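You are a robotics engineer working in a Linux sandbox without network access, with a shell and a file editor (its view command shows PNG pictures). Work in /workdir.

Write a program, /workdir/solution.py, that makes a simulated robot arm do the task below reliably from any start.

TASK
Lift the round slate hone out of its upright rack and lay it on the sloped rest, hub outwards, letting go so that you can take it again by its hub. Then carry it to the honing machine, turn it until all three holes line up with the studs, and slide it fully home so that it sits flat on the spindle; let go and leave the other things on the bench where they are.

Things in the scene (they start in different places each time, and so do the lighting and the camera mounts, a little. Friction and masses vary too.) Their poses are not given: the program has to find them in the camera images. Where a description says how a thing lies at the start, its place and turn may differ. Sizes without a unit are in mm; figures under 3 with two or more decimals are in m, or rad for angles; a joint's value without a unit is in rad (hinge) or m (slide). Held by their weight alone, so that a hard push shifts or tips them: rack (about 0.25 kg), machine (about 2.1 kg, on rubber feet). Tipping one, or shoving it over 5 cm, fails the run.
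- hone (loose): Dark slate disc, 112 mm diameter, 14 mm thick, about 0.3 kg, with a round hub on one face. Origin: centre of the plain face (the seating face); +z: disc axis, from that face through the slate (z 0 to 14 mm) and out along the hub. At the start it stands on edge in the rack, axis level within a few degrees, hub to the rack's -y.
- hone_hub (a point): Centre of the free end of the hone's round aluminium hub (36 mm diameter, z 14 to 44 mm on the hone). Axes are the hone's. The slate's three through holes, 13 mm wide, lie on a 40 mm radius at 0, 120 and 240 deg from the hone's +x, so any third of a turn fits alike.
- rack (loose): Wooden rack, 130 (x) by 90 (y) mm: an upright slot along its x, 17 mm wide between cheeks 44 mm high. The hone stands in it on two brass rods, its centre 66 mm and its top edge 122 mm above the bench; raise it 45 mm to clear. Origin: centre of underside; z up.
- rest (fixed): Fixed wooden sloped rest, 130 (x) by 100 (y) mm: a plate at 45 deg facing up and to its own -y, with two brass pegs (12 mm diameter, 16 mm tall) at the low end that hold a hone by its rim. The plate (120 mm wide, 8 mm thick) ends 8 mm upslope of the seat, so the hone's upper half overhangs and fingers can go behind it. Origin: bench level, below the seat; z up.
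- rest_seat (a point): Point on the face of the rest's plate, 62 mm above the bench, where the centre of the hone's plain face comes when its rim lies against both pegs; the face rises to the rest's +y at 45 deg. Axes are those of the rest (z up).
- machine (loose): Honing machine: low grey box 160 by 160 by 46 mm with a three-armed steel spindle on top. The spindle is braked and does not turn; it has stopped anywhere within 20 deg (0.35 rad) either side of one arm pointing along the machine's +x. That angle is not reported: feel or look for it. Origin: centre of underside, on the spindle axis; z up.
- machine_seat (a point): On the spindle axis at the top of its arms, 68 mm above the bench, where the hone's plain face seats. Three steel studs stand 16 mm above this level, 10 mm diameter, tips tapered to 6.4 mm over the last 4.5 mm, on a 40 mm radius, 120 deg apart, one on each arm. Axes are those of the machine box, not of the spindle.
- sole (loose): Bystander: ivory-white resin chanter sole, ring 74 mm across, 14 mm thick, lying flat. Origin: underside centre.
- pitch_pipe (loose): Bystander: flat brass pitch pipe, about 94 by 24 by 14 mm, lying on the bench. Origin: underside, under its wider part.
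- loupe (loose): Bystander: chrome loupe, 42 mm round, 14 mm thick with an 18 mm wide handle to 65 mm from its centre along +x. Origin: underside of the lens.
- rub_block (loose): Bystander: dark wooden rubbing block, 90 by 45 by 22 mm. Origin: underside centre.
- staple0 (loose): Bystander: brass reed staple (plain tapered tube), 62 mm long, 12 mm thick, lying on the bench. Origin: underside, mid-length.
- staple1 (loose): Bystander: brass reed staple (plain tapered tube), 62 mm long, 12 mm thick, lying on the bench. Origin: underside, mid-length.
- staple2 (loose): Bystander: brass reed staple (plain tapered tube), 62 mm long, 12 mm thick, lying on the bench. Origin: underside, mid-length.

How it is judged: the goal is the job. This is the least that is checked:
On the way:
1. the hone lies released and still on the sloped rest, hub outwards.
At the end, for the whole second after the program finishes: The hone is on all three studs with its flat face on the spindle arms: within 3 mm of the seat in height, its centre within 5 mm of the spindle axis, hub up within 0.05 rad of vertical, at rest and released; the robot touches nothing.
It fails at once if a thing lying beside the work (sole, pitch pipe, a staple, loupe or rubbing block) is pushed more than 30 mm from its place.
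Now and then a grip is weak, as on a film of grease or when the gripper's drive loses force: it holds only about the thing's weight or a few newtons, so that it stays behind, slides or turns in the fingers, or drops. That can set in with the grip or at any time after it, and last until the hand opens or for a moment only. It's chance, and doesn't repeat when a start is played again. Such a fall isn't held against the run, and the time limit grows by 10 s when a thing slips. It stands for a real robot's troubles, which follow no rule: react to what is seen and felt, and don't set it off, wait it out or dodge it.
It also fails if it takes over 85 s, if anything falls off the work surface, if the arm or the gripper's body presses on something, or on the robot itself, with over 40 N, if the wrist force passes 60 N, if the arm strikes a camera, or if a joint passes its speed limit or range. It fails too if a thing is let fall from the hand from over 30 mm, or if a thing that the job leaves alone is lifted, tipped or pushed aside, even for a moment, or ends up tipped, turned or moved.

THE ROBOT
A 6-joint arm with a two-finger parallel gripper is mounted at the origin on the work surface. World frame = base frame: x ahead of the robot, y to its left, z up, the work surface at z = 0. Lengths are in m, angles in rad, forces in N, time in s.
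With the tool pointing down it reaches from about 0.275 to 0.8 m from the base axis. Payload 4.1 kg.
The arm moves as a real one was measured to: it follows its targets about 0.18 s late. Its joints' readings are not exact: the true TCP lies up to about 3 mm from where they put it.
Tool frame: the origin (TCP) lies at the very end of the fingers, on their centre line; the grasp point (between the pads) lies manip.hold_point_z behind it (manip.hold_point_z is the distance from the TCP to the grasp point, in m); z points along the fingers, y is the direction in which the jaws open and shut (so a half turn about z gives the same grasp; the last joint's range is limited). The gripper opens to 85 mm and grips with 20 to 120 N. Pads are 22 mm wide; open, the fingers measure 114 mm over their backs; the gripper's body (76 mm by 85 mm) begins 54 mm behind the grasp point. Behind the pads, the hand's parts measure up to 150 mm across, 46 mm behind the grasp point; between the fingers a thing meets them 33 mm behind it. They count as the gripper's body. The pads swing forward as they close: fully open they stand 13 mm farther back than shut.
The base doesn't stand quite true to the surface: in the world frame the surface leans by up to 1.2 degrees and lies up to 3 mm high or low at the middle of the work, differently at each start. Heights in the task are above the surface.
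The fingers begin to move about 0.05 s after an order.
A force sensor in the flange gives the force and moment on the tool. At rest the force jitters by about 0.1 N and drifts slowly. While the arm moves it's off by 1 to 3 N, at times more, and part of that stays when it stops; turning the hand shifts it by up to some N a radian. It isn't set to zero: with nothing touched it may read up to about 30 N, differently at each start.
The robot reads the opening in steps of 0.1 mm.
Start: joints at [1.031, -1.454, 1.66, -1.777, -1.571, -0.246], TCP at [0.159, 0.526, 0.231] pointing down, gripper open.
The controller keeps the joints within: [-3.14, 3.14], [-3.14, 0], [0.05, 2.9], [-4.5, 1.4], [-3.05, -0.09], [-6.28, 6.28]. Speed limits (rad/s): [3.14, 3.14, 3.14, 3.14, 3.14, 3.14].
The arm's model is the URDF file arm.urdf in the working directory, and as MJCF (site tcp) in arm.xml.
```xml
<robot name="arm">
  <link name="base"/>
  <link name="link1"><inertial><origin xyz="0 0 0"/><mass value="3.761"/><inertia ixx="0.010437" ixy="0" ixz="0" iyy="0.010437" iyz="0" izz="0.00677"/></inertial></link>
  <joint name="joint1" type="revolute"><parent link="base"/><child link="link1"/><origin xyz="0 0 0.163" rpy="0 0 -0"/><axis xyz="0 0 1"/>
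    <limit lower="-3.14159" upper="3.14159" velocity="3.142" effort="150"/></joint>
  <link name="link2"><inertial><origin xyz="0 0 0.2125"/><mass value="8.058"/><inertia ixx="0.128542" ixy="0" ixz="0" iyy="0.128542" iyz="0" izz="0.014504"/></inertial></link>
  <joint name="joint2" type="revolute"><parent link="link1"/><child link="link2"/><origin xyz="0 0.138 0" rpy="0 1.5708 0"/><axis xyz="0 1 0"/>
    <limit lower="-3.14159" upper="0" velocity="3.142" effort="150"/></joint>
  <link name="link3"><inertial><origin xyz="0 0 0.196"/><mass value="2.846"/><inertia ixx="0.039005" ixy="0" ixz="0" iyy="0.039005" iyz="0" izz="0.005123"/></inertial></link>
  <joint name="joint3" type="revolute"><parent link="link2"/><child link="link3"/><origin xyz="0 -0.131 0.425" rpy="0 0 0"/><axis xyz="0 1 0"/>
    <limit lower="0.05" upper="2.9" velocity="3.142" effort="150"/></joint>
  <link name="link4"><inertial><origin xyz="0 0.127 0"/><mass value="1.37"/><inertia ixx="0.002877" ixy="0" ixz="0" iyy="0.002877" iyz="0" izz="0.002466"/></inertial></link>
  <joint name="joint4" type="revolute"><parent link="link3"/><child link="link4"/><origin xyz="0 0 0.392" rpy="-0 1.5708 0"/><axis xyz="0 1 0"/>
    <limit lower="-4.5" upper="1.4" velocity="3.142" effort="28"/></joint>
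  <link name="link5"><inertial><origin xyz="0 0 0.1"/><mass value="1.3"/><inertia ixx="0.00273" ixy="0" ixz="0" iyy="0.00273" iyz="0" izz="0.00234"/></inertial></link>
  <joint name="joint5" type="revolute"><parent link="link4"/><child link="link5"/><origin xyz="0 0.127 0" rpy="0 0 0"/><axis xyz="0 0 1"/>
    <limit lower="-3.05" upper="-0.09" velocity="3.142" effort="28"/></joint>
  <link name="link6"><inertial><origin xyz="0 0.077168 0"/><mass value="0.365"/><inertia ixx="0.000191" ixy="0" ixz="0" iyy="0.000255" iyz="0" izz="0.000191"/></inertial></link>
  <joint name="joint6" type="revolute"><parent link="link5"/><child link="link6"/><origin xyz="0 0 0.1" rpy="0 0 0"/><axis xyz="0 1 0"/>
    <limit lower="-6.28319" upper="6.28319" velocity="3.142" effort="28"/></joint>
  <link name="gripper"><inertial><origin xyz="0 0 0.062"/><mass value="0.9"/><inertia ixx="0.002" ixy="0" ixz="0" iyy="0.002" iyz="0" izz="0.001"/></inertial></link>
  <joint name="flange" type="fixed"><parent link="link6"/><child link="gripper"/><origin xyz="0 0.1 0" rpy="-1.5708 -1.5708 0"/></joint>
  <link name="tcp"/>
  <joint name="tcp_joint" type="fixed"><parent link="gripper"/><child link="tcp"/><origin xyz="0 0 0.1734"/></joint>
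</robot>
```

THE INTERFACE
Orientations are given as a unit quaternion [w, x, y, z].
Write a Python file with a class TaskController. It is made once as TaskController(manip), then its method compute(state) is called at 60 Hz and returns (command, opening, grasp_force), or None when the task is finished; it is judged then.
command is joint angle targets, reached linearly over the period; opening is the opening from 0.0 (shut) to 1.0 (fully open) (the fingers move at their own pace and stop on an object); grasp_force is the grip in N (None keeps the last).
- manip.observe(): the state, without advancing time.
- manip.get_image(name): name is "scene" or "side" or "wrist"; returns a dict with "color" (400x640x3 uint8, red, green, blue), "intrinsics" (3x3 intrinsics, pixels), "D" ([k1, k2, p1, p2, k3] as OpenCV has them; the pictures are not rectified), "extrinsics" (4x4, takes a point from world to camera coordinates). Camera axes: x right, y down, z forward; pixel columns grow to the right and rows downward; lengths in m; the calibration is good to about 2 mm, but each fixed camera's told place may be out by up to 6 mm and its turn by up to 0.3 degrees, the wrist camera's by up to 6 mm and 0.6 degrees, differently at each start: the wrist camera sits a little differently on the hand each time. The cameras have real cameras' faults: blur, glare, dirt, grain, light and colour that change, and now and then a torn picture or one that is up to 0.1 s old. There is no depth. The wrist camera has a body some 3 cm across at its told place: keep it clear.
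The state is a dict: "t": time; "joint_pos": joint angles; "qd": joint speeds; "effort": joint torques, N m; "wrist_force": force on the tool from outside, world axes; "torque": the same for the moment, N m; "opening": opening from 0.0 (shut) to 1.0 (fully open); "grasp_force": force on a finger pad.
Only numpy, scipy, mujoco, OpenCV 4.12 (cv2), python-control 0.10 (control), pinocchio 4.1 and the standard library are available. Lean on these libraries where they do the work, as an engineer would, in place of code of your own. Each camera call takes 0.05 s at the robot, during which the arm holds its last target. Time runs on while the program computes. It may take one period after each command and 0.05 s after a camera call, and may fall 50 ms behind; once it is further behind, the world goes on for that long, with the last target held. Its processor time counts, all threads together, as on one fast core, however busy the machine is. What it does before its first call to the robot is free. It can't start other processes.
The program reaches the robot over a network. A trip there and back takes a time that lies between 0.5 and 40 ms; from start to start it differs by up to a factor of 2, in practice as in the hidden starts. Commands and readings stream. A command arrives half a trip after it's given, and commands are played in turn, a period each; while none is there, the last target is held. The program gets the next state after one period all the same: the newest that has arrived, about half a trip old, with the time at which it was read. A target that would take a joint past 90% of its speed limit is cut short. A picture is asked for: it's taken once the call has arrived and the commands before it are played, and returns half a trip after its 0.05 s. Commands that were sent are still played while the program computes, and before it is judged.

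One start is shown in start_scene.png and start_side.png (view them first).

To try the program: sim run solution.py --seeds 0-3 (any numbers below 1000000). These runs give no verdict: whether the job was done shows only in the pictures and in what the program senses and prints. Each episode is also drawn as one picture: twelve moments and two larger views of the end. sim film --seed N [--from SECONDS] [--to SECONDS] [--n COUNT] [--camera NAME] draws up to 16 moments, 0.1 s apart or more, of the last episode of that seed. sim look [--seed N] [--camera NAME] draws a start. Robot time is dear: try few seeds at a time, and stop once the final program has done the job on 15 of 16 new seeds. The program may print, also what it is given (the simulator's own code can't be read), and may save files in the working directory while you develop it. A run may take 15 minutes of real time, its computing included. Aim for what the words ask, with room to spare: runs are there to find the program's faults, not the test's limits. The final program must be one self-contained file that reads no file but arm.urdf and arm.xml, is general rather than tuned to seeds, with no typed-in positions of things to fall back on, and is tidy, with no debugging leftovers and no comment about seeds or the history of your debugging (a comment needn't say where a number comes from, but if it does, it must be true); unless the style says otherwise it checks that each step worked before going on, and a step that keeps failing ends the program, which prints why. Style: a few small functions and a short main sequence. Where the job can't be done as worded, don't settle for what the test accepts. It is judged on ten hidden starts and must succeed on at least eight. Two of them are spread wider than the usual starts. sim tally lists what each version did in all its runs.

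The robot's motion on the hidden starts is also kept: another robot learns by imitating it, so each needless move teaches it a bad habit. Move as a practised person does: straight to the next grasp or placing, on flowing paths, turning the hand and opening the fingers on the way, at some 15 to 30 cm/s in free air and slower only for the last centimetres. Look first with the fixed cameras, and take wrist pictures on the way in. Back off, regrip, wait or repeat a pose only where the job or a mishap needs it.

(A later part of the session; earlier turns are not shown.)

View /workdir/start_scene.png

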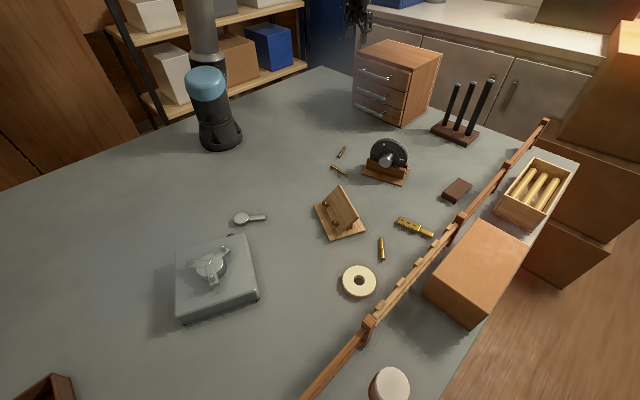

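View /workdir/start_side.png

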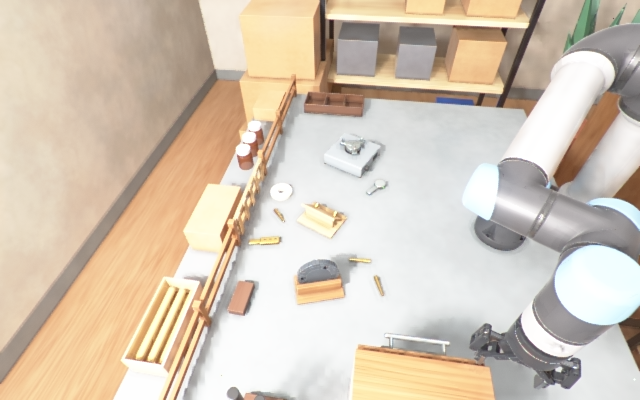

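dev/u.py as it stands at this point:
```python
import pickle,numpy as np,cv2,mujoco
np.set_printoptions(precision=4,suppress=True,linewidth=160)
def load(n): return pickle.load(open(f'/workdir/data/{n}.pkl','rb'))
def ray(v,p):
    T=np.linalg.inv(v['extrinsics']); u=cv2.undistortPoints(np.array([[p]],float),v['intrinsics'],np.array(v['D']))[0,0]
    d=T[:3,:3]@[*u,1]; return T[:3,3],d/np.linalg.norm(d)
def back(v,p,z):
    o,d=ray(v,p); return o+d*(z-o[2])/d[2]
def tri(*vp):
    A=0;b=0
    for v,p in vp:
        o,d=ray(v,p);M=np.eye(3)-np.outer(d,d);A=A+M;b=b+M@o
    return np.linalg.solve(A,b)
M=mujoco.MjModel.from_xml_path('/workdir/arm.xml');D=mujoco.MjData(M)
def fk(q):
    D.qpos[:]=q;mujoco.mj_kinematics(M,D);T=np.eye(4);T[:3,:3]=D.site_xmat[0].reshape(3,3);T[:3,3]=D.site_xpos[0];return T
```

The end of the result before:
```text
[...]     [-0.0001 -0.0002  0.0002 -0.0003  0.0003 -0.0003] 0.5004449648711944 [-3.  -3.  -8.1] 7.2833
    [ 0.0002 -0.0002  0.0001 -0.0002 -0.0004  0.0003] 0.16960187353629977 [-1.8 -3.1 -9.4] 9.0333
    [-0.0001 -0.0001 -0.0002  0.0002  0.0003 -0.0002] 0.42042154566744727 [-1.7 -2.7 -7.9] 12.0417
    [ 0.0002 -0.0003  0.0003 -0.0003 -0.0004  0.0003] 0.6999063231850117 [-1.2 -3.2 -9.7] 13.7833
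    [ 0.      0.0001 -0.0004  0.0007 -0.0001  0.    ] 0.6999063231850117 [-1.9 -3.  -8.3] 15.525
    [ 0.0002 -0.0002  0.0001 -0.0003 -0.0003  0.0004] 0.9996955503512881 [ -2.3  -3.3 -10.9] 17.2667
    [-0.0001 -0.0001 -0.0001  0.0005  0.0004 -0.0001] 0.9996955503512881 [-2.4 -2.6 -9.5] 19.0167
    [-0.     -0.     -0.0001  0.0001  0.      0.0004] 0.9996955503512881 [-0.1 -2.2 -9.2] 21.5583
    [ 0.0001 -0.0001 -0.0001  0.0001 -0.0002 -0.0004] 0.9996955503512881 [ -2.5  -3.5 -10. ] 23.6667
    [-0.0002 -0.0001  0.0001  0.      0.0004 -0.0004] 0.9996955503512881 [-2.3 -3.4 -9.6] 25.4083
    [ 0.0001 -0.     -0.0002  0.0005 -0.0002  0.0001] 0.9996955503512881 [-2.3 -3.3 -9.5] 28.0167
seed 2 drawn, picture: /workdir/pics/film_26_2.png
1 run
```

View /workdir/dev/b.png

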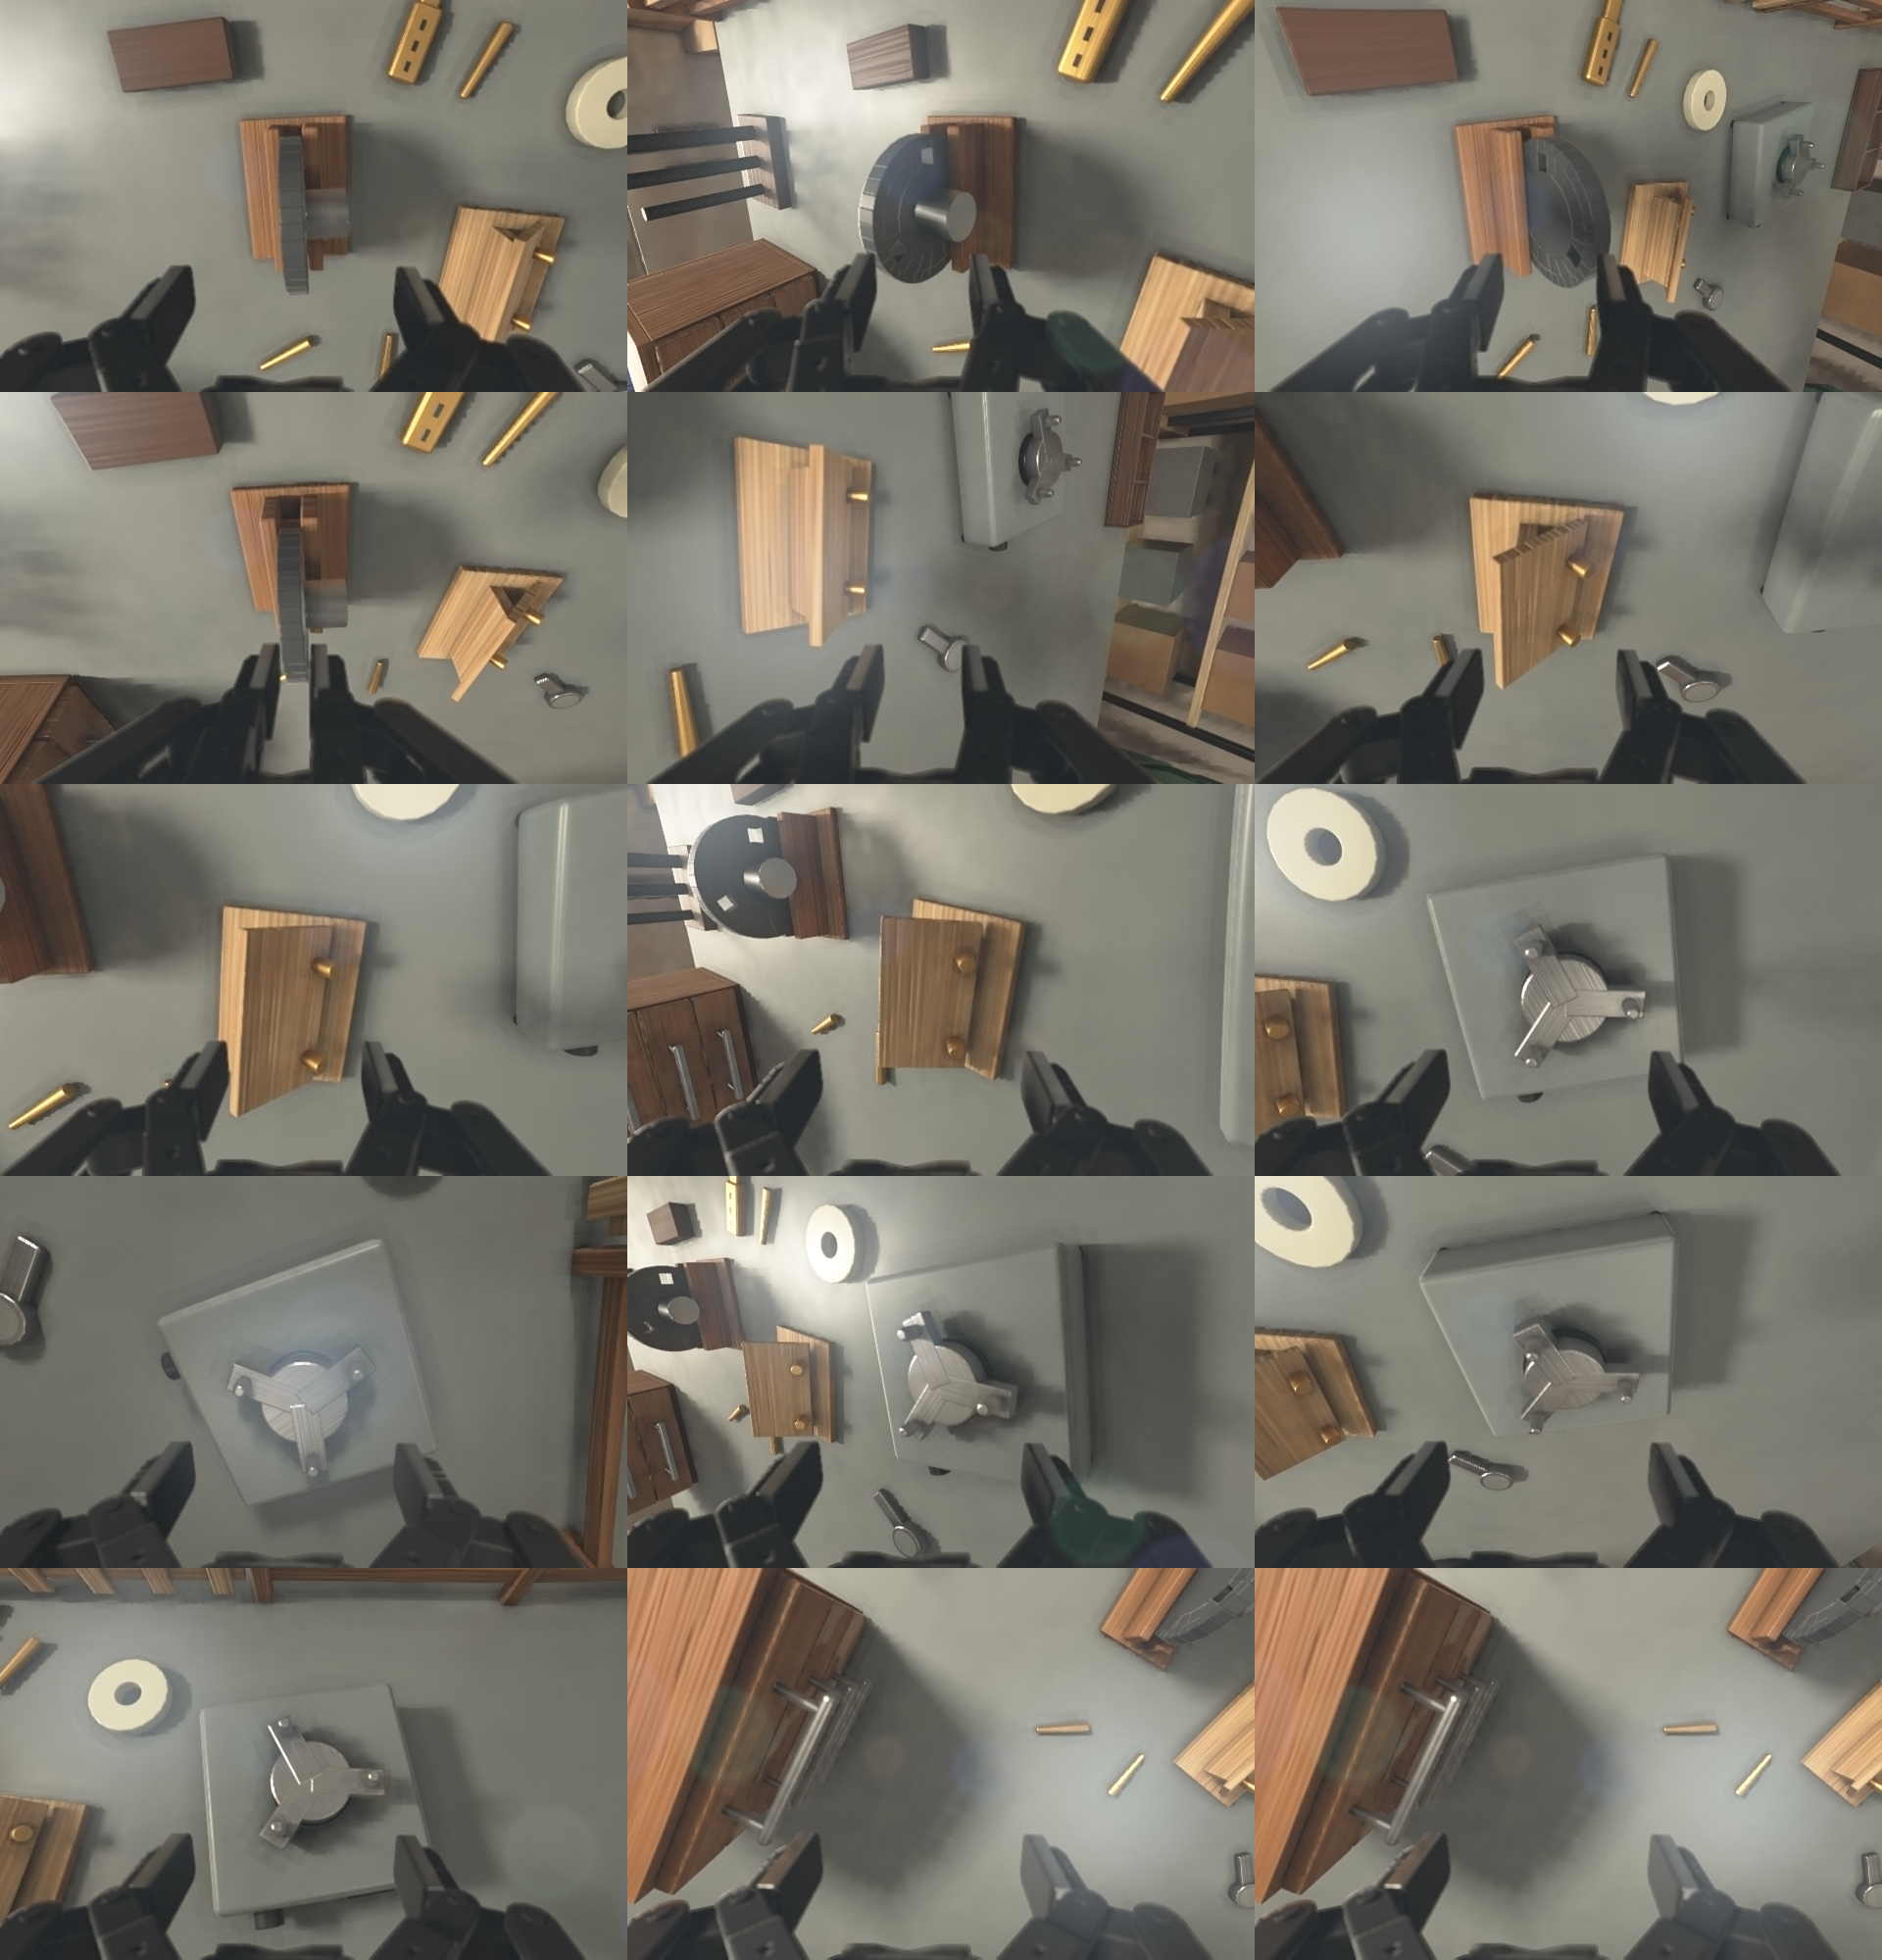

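```bash
cd /workdir/dev; python - <<'E'
from u import *
S=load('survey');print(mujoco.__version__)
k=1920/1882
def P(x,y):
    x*=k;y*=k;i=int(y//400)*3+int(x//640)+1;return S[i]['wrist'],(x%640,y%400)
def t(n,*p): r=tri(*[P(*a) for a in p]);print(n,r*1000);return r
t('rest base +x+y',(735,437),(1470,493),(223,907),(917,899))
t('rest base +x-y',(873,461),(1624,511),(366,921),(1024,919))
t('rest base -x-y',(1594,638),(343,1080),(994,1078))
t('rest base -x+y',(744,632),(1480,633),(418,656))
t('plate top +x',(823,445),(1501,565),(246,929),(882,916))
t('plate top -x',(822,645),(1503,689),(239,1116),(880,1067))
t('plate low +x',(1588,524),(332,927),(982,923))
t('peg +x',(867,496),(1583,573),(330,970),(965,962))
t('peg -x',(864,590),(1573,641),(317,1066),(955,1049))
t('rack base',(240,120),(1455,126),(232,490))
t('rack base',(347,116),(1014,117),(1556,116),(350,485))
t('cheek -y +x outer',(316,125),(958,125),(318,510))
t('cheek -y -x outer',(323,269),(962,273))
t('stud1',(1532,952),(240,1392),(903,1333),(1533,1347),(284,1722))
t('stud2',(1634,1013),(360,1375),(984,1409),(1626,1396),(377,1781))
t('stud3',(1532,1062),(313,1471),(905,1431),(1535,1429),(277,1828))
t('box',(1427,897),(159,1323),(868,1281),(1421,1280),(201,1710))
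t('box',(1667,855),(381,1240),(1062,1245),(1675,1238),(391,1684))
c=[S[i]['wrist']['color'][y:y+150,x:x+170] for i,x,y in((10,240,140),(11,225,160),(12,250,130),(13,240,130),(14,240,140),(5,350,0))]+[S[i]['wrist']['color'][y:y+150,x:x+170] for i,x,y in((6,210,90),(4,220,80),(1,80,250))]
cv2.imwrite('a.png',cv2.resize(np.vstack([np.hstack(c[i*3:i*3+3]) for i in range(3)])[...,::-1],None,fx=3.5,fy=3.5,interpolation=cv2.INTER_CUBIC))
E
```

View /workdir/dev/a.png

```text
3.10.0
rest base +x+y [581.4236  77.085    2.8676]
rest base +x-y [571.3163 -23.7469   6.3223]
rest base -x-y [446.9147  -9.4255  10.2211]
rest base -x+y [454.1374  91.4924  10.4785]
plate top +x [574.5625  49.5363  66.3404]
plate top -x [454.6087  62.6194  65.4905]
plate low +x [569.2718   1.1061  18.8716]
peg +x [543.9406   3.1715  36.1512]
peg -x [474.2716  10.72    35.5925]
rack base [659.1376 273.3066   7.4535]
rack base [663.451  182.9501   9.4922]
cheek -y +x outer [660.2144 208.902   43.3341]
cheek -y -x outer [539.9577 203.1524  44.2933]
stud1 [ 600.3312 -194.9424   81.5308]
stud2 [ 585.4187 -244.3024   76.1667]
stud3 [ 563.6876 -206.9835  107.6101]
box [ 620.3892 -147.9959   93.7758]
box [ 660.0294 -244.956    61.0573]
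Traceback (most recent call last):
  File "<stdin>", line 25, in <module>
IndexError: list index out of range
```

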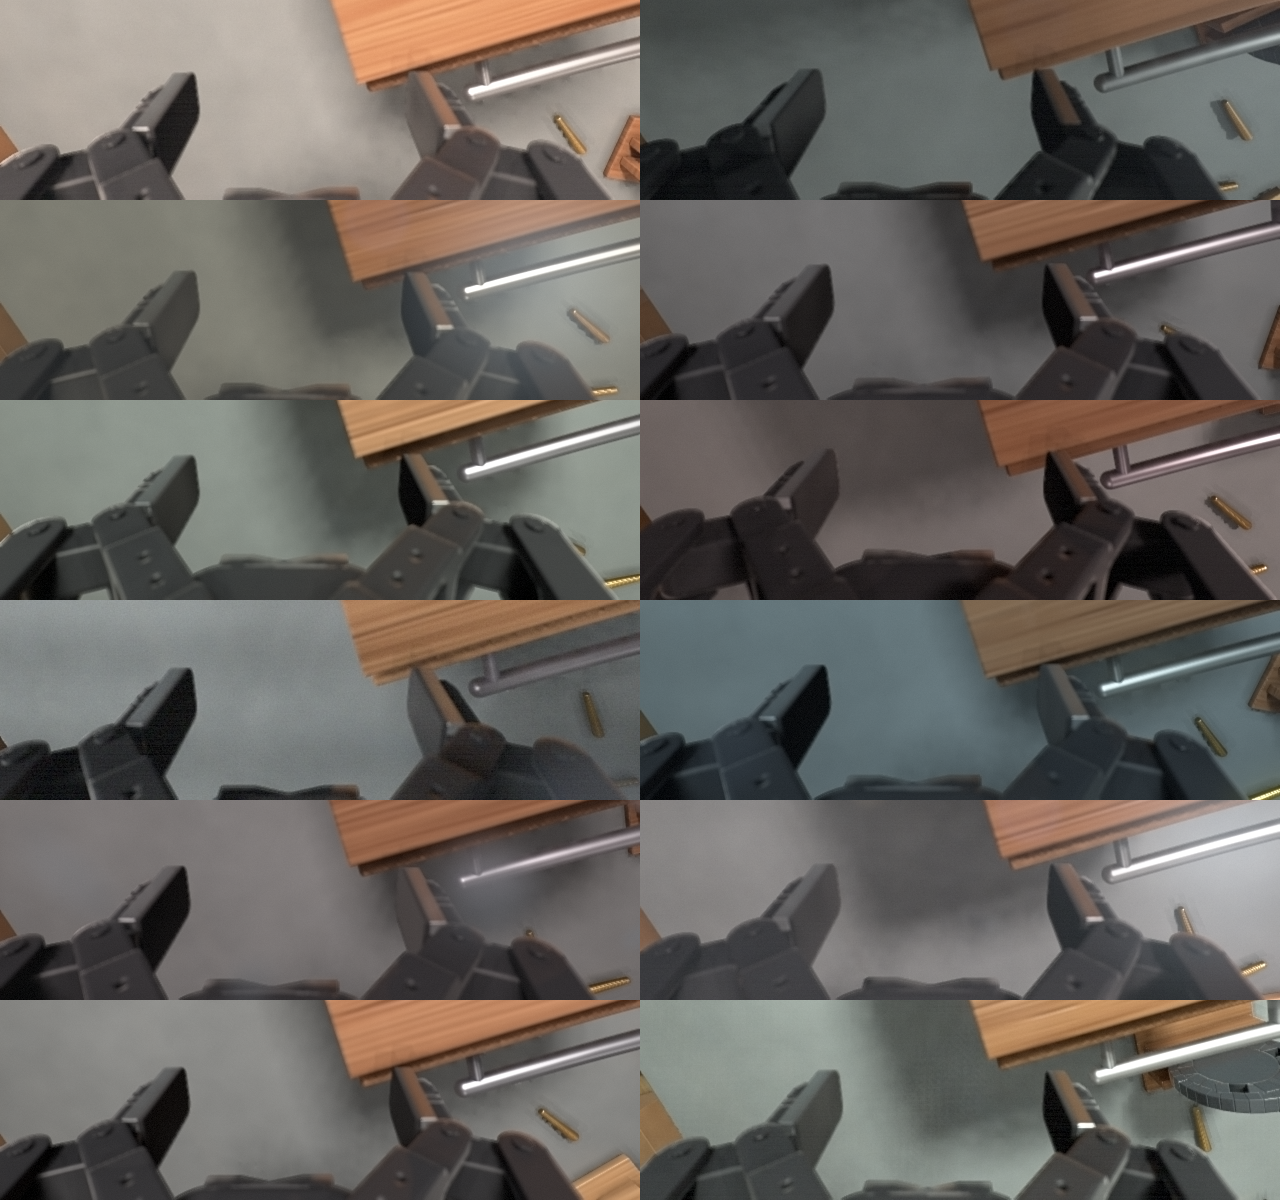

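```bash
cd /workdir/dev; cat > vis.py <<'E'
import cv2
import mujoco
import numpy as np
from scipy.linalg import block_diag
from scipy.spatial import Delaunay
from scipy.spatial.transform import Rotation

inv, norm = np.linalg.inv, np.linalg.norm
MM, DEG = 1e-3, np.pi / 180
THIRDS = (0, 120, 240)


def pose(x=0, y=0, z=0, rx=0, ry=0, rz=0):
    """4x4 pose in metres, from millimetres and degrees."""
    T = np.eye(4)
    T[:3, :3] = Rotation.from_euler("xyz", [rx, ry, rz], degrees=True).as_matrix()
    T[:3, 3] = x * MM, y * MM, z * MM
    return T


def nudged(T, shift, turn=(0.0, 0.0, 0.0)):
    """T shifted, and turned about its own origin, in its parent's axes."""
    T = T.copy()
    T[:3, :3] = cv2.Rodrigues(np.array(turn, float))[0] @ T[:3, :3]
    T[:3, 3] += shift
    return T


def apply(T, points):
    return points @ T[:3, :3].T + T[:3, 3]


def unit(v):
    return v / (norm(v, axis=-1, keepdims=True) + 1e-12)


def grid(*axes):
    return np.stack(np.meshgrid(*axes, indexing="ij"), -1).reshape(-1, len(axes))


# ---------------------------------------------------------------- shapes (mm)

def rect(x0, x1, y0, y1):
    return np.array([(x0, y0), (x1, y0), (x1, y1), (x0, y1)], float)


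def arc(radius, degrees=np.arange(0, 360, 15)):
    return radius * np.c_[np.cos(np.radians(degrees)), np.sin(np.radians(degrees))]


def prism(outline, z0, z1, T=np.eye(4), holes=(), step=4):
    """Triangles and edge samples (point, tangent, the two faces' normals) of an extrusion."""
    loops, up, triangles, edges = [outline, *holes], np.array([0, 0, 1.0]), [], []
    flat = np.vstack(loops)
    owner = np.repeat(range(len(loops)), [len(loop) for loop in loops])
    for t in Delaunay(flat).simplices:
        if owner[t[0]] == 0 or np.ptp(owner[t]):
            triangles += [np.c_[flat[t], [z] * 3] for z in (z0, z1)]
    for loop in loops:
        low, high = (np.c_[loop, [z] * len(loop)] for z in (z0, z1))
        out = unit(np.cross(low - np.roll(low, 1, 0), up))
        for i in range(len(loop)):
            triangles += [(low[i - 1], low[i], high[i]), (low[i - 1], high[i], high[i - 1])]
            for a, b, other in ((low[i - 1], low[i], -up), (high[i - 1], high[i], up),
                                (low[i - 1], high[i - 1], out[i - 1])):
                n = max(1, round(norm(b - a) / step))
                edges += [(a + (b - a) * (k + 0.5) / n, unit(b - a), out[i], other) for k in range(n)]
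    edges = np.array(edges) @ T[:3, :3].T
    edges[:, 0] = edges[:, 0] * MM + T[:3, 3]
    return apply(T, np.array(triangles) * MM), edges


IN_RACK = pose(0, 7, 66, rx=90)  # the hone's pose in each of its three places
ON_REST = pose(0, 0, 62, rx=45)
ON_SPINDLE = pose(0, 0, 68)
DIM=dict(kb=8,kx=60,ky=18.5,kz=44,kbx=65,kby=45,rb=8,ry0=-65,ry1=35,rbx=65,ps=-61,pt=8,pw=60,px=35,py=-51.2,
  mw=80,mz0=4,mz1=46,al=50,aw=9,az=58,az1=68,dr=28,dz0=56,dz1=66,cr=30,cz=52,hw=9.3,h0=33.5,h1=46.5,R=56,hr=18,fw=11,ft=7,fl=37,f0=0,fi=0,st=11.5)
def shapes(kb,kx,ky,kz,kbx,kby,rb,ry0,ry1,rbx,ps,pt,pw,px,py,mw,mz0,mz1,al,aw,az,az1,dr,dz0,dz1,cr,cz,hw,h0,h1,R,hr,fw,ft,fl,f0,fi,st):
  HOLES = [np.r_[arc(h0, [a - hw, a + hw]), arc(h1, [a + hw, a - hw])] for a in THIRDS]
  PAD=[prism(rect(-fw, fw, fi, ft), -fl, f0, step=1.5)]
  return {
    "rack": [prism(rect(-kbx, kbx, -kby, kby), 0, kb)] + [prism(rect(-kx, kx, 8.5, ky), kb, kz, pose(rz=a)) for a in (0, 180)],
    "hone": [prism(arc(R, range(0, 360, 5)), 0, 14, holes=HOLES, step=3), prism(arc(hr), 14, 44)],
    "rest": [prism(rect(-rbx, rbx, ry0, ry1), 0, rb), prism(rect(-pw, pw, ps, pt), -8, 0, ON_REST)]
    + [prism(arc(6, range(0, 360, 30)) + (x, py), 0, 16, ON_REST) for x in (-px, px)],
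    "machine": [prism(rect(-mw, mw, -mw, mw), mz0, mz1, step=6)],
    "spindle": [prism(arc(dr), dz0, dz1)] + [prism(rect(8, al, -aw, aw), az, az1, pose(rz=a), step=3) for a in THIRDS]
    + [prism(arc(5, range(0, 360, 30)) + (40, 0), 68, 68+st, pose(rz=a)) for a in THIRDS],
    "left": PAD, "right": PAD,
  }
SHAPES=shapes(**DIM)
LINKAGE = prism(np.array([(30, -4), (100, -45), (100, 80), (35, 70), (22, 22)], float), -20, 20, pose(ry=90))[0]
FINGERS, CAMERAS = ("left", "right"), ("scene", "side", "wrist")


# ---------------------------------------------------------------- seeing

class Picture:
    """An undistorted camera picture, reduced to its colour gradients."""

    def __init__(self, camera, shot):
        self.camera, self.K = camera, np.array(shot["intrinsics"])
        colour = cv2.undistort(shot["color"], self.K, np.array(shot["D"]))
        colour = cv2.GaussianBlur(np.sqrt(colour + np.float32(8)), (0, 0), 0.8)
        gx, gy = (cv2.Sobel(colour, -1, *d, scale=1 / 8) for d in ((1, 0), (0, 1)))
        mix = (3 * np.eye(3) - 2 / 3).astype(np.float32)  # hue counts more than shade
        gx, gy = cv2.transform(gx, mix), cv2.transform(gy, mix)
        self.tensor = cv2.merge([cv2.transform(g, np.ones((1, 3))) for g in (gx * gx, 2 * gx * gy, gy * gy)])
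        self.floor = 0.015 + 3 * np.percentile(self.tensor[::4, ::4, 0] + self.tensor[::4, ::4, 2], 35)
        self.maps = {}

    def pixels(self, points):
        return points[..., :2] / points[..., 2:] * np.diag(self.K)[:2] + self.K[:2, 2]

    def strength(self, pixels, normals):
        """Gradient across the given normals, in units of the noise floor."""
        tensor = cv2.remap(self.tensor, pixels.astype(np.float32), None, cv2.INTER_CUBIC)
        x, y = normals.T
        return np.sqrt(np.einsum("nki,ni->nk", tensor, np.c_[x * x, x * y, y * y]).clip(0) / self.floor)

    def agreement(self, pixels, normals, blur):
        """Positive where edges run as expected, negative where they run across."""
        if blur not in self.maps:
            xx, xy, yy = cv2.split(self.tensor)
            total = xx + yy + np.float32(2 * self.floor)
            self.maps[blur] = cv2.GaussianBlur(cv2.merge([(xx - yy) / total, xy / total]), (0, 0), blur)
        found = cv2.remap(self.maps[blur], pixels.astype(np.float32), None, cv2.INTER_LINEAR)
        x, y = normals.T[..., None]
        return found[..., 0] * (x * x - y * y) + found[..., 1] * 2 * x * y


class World:
    """Poses of things and cameras, in a Kalman filter that fits the shapes' edges to pictures."""

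    def __init__(self):
        self.names = [*SHAPES, *CAMERAS]
        self.slot = {name: np.s_[6 * i:6 * i + 6] for i, name in enumerate(self.names)}
        self.local = {name: pose(z=-5000) for name in self.names}
        self.in_hand, self.hand = set(), np.eye(4)
        self.cov = np.zeros((6 * len(self.names),) * 2)
        self.edges = {name: np.vstack([e for _, e in parts]) for name, parts in SHAPES.items()}
        spec = mujoco.MjSpec()
        for name, parts in SHAPES.items():
            corners = np.vstack([t for t, _ in parts] + [LINKAGE] * (name in FINGERS)).reshape(-1, 3)
            spec.add_mesh(name=name, uservert=corners.ravel(), userface=range(len(corners)),
                          inertia=mujoco.mjtMeshInertia.mjMESH_INERTIA_CONVEX)
            spec.worldbody.add_body(mocap=True).add_geom(type=mujoco.mjtGeom.mjGEOM_MESH, meshname=name)
        self.model = spec.compile()
        self.data = mujoco.MjData(self.model)

    def __getitem__(self, name):
        return self.hand @ self.local[name] if name in self.in_hand else self.local[name]

    def put(self, name, T, mm, degrees, in_hand=False, tied_to=None):
        """Set a world pose with its doubt (own axes), on top of the doubt of what it is tied to."""
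        (self.in_hand.add if in_hand else self.in_hand.discard)(name)
        T = self.local[name] = inv(self.hand) @ T if in_hand else T
        link, own = np.eye(len(self.cov)), self.slot[name]
        link[own] = 0
        if tied_to:
            lever = np.cross(T[:3, 3] - self[tied_to][:3, 3], np.eye(3))
            link[own, self.slot[tied_to]] = np.block([[np.eye(3), lever], [0 * lever, np.eye(3)]])
        doubt = block_diag(T[:3, :3] * mm * MM, T[:3, :3] * degrees * DEG)
        self.cov = link @ self.cov @ link.T
        self.cov[own, own] += doubt @ doubt.T

    def set_hand(self, T, gap):
        """Move the hand and its fingers; the arm's own error grows with the way it has gone."""
        gone = norm(T[:3, 3] - self.hand[:3, 3]) + 0.1 * norm(T[:3, :3] - self.hand[:3, :3])
        drift = np.vstack([np.eye(6, 3) * (name not in self.in_hand) for name in self.names])
        self.cov += drift @ drift.T * (3 * MM * min(gone, 0.4)) ** 2
        self.hand = T
        back = 57 - np.sqrt(57 ** 2 - (gap / 2 - 5.9) ** 2)
        for name, side in zip(FINGERS, (0, 180)):
            self.put(name, T @ pose(rz=side) @ pose(0, gap / 2, -back), 0.3, 0.3, in_hand=True)

    def outline(self, name, T, picture, every=1):
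        """Visible edge points of a thing at pose T (camera frame), with their picture normals."""
        for i, other in enumerate(SHAPES):
            at = T if other == name else self[other]
            self.data.mocap_pos[i] = at[:3, 3]
            mujoco.mju_mat2Quat(self.data.mocap_quat[i], at[:3, :3].ravel())
        mujoco.mj_kinematics(self.model, self.data)
        camera = self[picture.camera]
        seen = inv(camera) @ T
        points, along, n1, n2 = (self.edges[name][::every] @ seen[:3, :3].T).transpose(1, 0, 2)
        points = points + seen[:3, 3]
        front1, front2 = (n1 * points).sum(1) < 0, (n2 * points).sum(1) < 0
        keep = (front1 != front2) | (front1 & ((n1 * n2).sum(1) < 0.7))
        keep &= (points[:, 2] > 0.03) & (abs(picture.pixels(points) - (320, 200)) < (310, 192)).all(1)
        points, along = points[keep], along[keep]
        rays, hit = unit(points) @ camera[:3, :3].T, np.zeros(len(points))
        if len(points):
            mujoco.mj_multiRay(self.model, self.data, camera[:3, 3].copy(), rays.ravel(), None, 1, -1,
                               np.zeros(len(hit), np.int32), hit, None, len(hit), 3.0)
        clear = (hit < 0) | (hit > norm(points, axis=1) - MM)
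        points, along = points[clear], along[clear]
        tangent = unit(picture.pixels(points + along * MM) - picture.pixels(points))
        return points, tangent[:, ::-1] * (1, -1)

    def scores(self, name, T, pictures, shifts=np.zeros((1, 3)), blur=0.7, every=1):
        """Mean edge agreement of a thing at T, for each of the given shifts."""
        total, count = np.zeros(len(shifts)), 10
        for picture in pictures:
            points, normals = self.outline(name, T, picture, every)
            if len(points):
                moved = points[:, None] + shifts @ self[picture.camera][:3, :3]
                total += picture.agreement(picture.pixels(moved), normals, blur).sum(0)
                count += len(points)
        return total / count

    def measure(self, name, picture, reach):
        """Weighted distances from a thing's outline to edges within reach pixels, and their Jacobian."""
        points, normals = self.outline(name, self[name], picture)
        J = np.zeros((len(points), len(self.cov)))
        if len(points) < 10:
            return J, np.zeros(len(points))
        offsets = np.linspace(-reach, reach, 25)
        strength = picture.strength(picture.pixels(points)[:, None] + offsets[:, None] * normals[:, None], normals)
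        before, here, after = strength[:, :-2], strength[:, 1:-1], strength[:, 2:]
        peaks = here * (here > before) * (here >= after)
        best = np.arange(len(points)), (np.sqrt(peaks) * np.exp(-(offsets[1:-1] / reach) ** 2)).argmax(1)
        between = ((after - before) / (4 * here - 2 * before - 2 * after + 1e-9))[best].clip(-0.5, 0.5)
        error = offsets[1:-1][best[1]] + between * reach / 12
        weight = peaks[best] ** 2 / (1 + peaks[best] ** 2) / (1 + (2 * error / reach) ** 2) / 1.5
        camera = self[picture.camera]
        slope = normals * np.diag(picture.K)[:2] / points[:, 2:]
        slope = np.c_[slope, -(slope * points[:, :2]).sum(1) / points[:, 2]] @ camera[:3, :3].T
        for frame, sign in ((name, 1), (picture.camera, -1)):
            lever = apply(camera, points) - self[frame][:3, 3]
            axes = self.hand[:3, :3] if frame in self.in_hand else np.eye(3)
            J[:, self.slot[frame]] = sign * np.c_[slope @ axes, np.cross(lever, slope) @ axes]
        return J * weight[:, None], error * weight

    def fit(self, names, pictures, reaches=(8, 6, 4, 3, 2.5, 2.5), commit=True):
        """Iterated Kalman update; without commit the poses move but the doubt stays."""
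        start, change = dict(self.local), np.zeros(len(self.cov))
        for reach in reaches:
            J, error = map(np.concatenate, zip(*(self.measure(n, p, reach) for n in names for p in pictures)))
            cov = np.linalg.solve(np.eye(len(change)) + self.cov @ (J.T @ J), self.cov)
            change = cov @ (J.T @ (error + J @ change))
            self.local = {n: nudged(start[n], *change[self.slot[n]].reshape(2, 3)) for n in self.names}
        if commit:
            self.cov = (cov + cov.T) / 2
E
cat >> u.py <<'E'
def draw(w,pic,shot,names,k=3,crop=None,size=(200,200)):
    im=cv2.undistort(shot['color'],pic.K,np.array(shot['D']))[...,::-1]
    im=np.clip(255*(im/max(60,np.percentile(im,98)))**.7,0,255).astype(np.uint8)
    im=cv2.resize(im,None,fx=k,fy=k,interpolation=cv2.INTER_CUBIC);al=[]
    for n,c in zip(names,[(0,255,0),(0,0,255),(255,255,0),(255,0,255),(0,255,255),(255,0,0),(255,0,0)]):
        p,_=w.outline(n,w[n],pic);px=(pic.pixels(p)+.5)*k-.5
        if crop and n in crop: al.append(px)
        for a in px: cv2.circle(im,tuple(np.round(a).astype(int)),1,c,-1)
    if crop:
        a=np.vstack(al);c=(a.min(0)+a.max(0))/2 if len(a) else np.zeros(2);s=(np.array(size)*k).astype(int)
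        o=np.clip(c-s/2,0,np.array(im.shape[1::-1])-s).astype(int);im=im[o[1]:o[1]+s[1],o[0]:o[0]+s[0]]
    return np.ascontiguousarray(im)
def sheet(f,ims,n):
    ims=ims+[0*ims[0]]*(-len(ims)%n);cv2.imwrite(f,np.vstack([np.hstack(ims[i:i+n]) for i in range(0,len(ims),n)]))
E
cat > fit1.py <<'E'
from u import *
import vis,time
from vis import *
S=load('survey');d=load('s2')
def init():
    w=World();w.set_hand(fk(d['st']['joint_pos']),85)
    for c in CAMERAS: w.put(c,inv(d[c]['extrinsics']),3.5,.35 if c=='wrist' else .2,in_hand=c=='wrist')
    w.fit(FINGERS,[Picture('wrist',d['wrist'])],(16,12,8,6,4,3,3))
    w.put('rack',pose(599,224,0,rz=2.7),4,(.7,.7,3));w.put('hone',w['rack']@IN_RACK@pose(rz=18),1,(3,1,10),tied_to='rack')
    w.put('rest',pose(515,50,0,rz=-6.2),4,(.7,.7,3));w.put('machine',pose(581,-205,0,rz=10),4,(.7,.7,3))
    w.put('spindle',w['machine']@pose(rz=16),.1,(.1,.1,10),tied_to='machine')
    w.fit(N,[Picture(c,d[c]) for c in CAMERAS[:2]],(4,3,3,2,2))
    return w
N=['rack','hone','rest','machine','spindle']
if __name__=='__main__':
  w=init();ims=[]
  for i,v in enumerate(S[1:]):
    w.set_hand(fk(v['st']['joint_pos']),85*v['st']['opening']);t=time.process_time();p=Picture('wrist',v['wrist']);t1=time.process_time()
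    w.fit(N,[p]);print(i,'%.3f %.3f'%(t1-t,time.process_time()-t1),*[np.round(w[n][:3,3]*1e3,1) for n in N[:4]],w.local['wrist'][:3,3]*1e3)
    ims.append(draw(w,p,v['wrist'],N+list(FINGERS),k=2.2,crop=[['rack','hone'],['rest'],['spindle']][min(i//4,2)],size=(220,220)))
  ims+=[draw(w,p,v['wrist'],FINGERS,k=2.2,crop=[f],size=(220,220)) for f in FINGERS]
  sheet('fit1.png',ims,4)
E
export OMP_NUM_THREADS=1 OPENBLAS_NUM_THREADS=1; python fit1.py
```

```text
0 0.020 0.057 [601.  228.4   1. ] [600.2 233.4  67. ] [516.5  51.   -0.4] [ 581.6 -211.5   -5.1] [  78.6455    8.4394 -143.7878]
1 0.014 0.032 [603.2 228.1   1.1] [602.6 233.2  67.8] [518.2  50.9  -0.2] [ 583.4 -211.9   -4.8] [  78.5842    8.4298 -143.483 ]
2 0.015 0.052 [601.9 228.8   1. ] [601.3 233.8  68.1] [516.4  51.5  -0.3] [ 581.6 -211.2   -4.3] [  78.3801    8.7358 -143.5147]
3 0.016 0.038 [601.7 229.2   0.1] [601.2 234.   67.3] [515.9  51.6  -1.7] [ 581.  -211.1   -6.2] [  78.313     9.2295 -143.5249]
4 0.014 0.033 [602.6 229.   -0.2] [602.  233.8  67. ] [517.2  51.1  -2.6] [ 582.2 -212.5   -6.9] [  78.3317    9.1576 -143.7495]
5 0.014 0.023 [602.9 229.6   0.2] [602.3 234.4  67.4] [517.7  52.   -2. ] [ 582.7 -212.    -6.6] [  78.3701    9.3016 -143.8842]
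6 0.014 0.023 [603.  229.5   0.2] [602.5 234.3  67.4] [517.9  52.1  -1.8] [ 582.8 -212.2   -6.6] [  78.4626    9.3455 -143.9171]
7 0.014 0.036 [604.6 229.4   1.7] [604.1 234.3  69.1] [519.3  52.2  -0.2] [ 583.8 -212.    -4.8] [  78.5781    9.4991 -143.9944]
8 0.014 0.027 [603.3 230.    1.4] [602.8 234.8  68.8] [518.   52.7  -0.5] [ 582.  -211.8   -5.3] [  78.7689    9.4771 -143.8924]
9 0.014 0.023 [604.  229.4   1.3] [603.5 234.3  68.7] [518.7  52.2  -0.6] [ 582.7 -212.4   -5.3] [  79.0328    9.4839 -143.9898]
10 0.014 0.046 [604.7 230.7   1.4] [604.3 235.7  68.7] [519.3  53.6  -0.4] [ 582.4 -211.2   -5.2] [  79.7397    9.5659 -143.9601]
11 0.014 0.030 [604.4 230.4   1.5] [604.1 235.4  68.9] [519.   53.2  -0.3] [ 582.2 -211.6   -4.9] [  79.7736    9.4715 -144.063 ]
12 0.013 0.027 [604.4 230.1   1.9] [604.  235.   69.3] [519.1  52.9   0.1] [ 582.2 -211.9   -4.7] [  79.7549    9.5563 -144.0455]
```

View /workdir/dev/fit1.png

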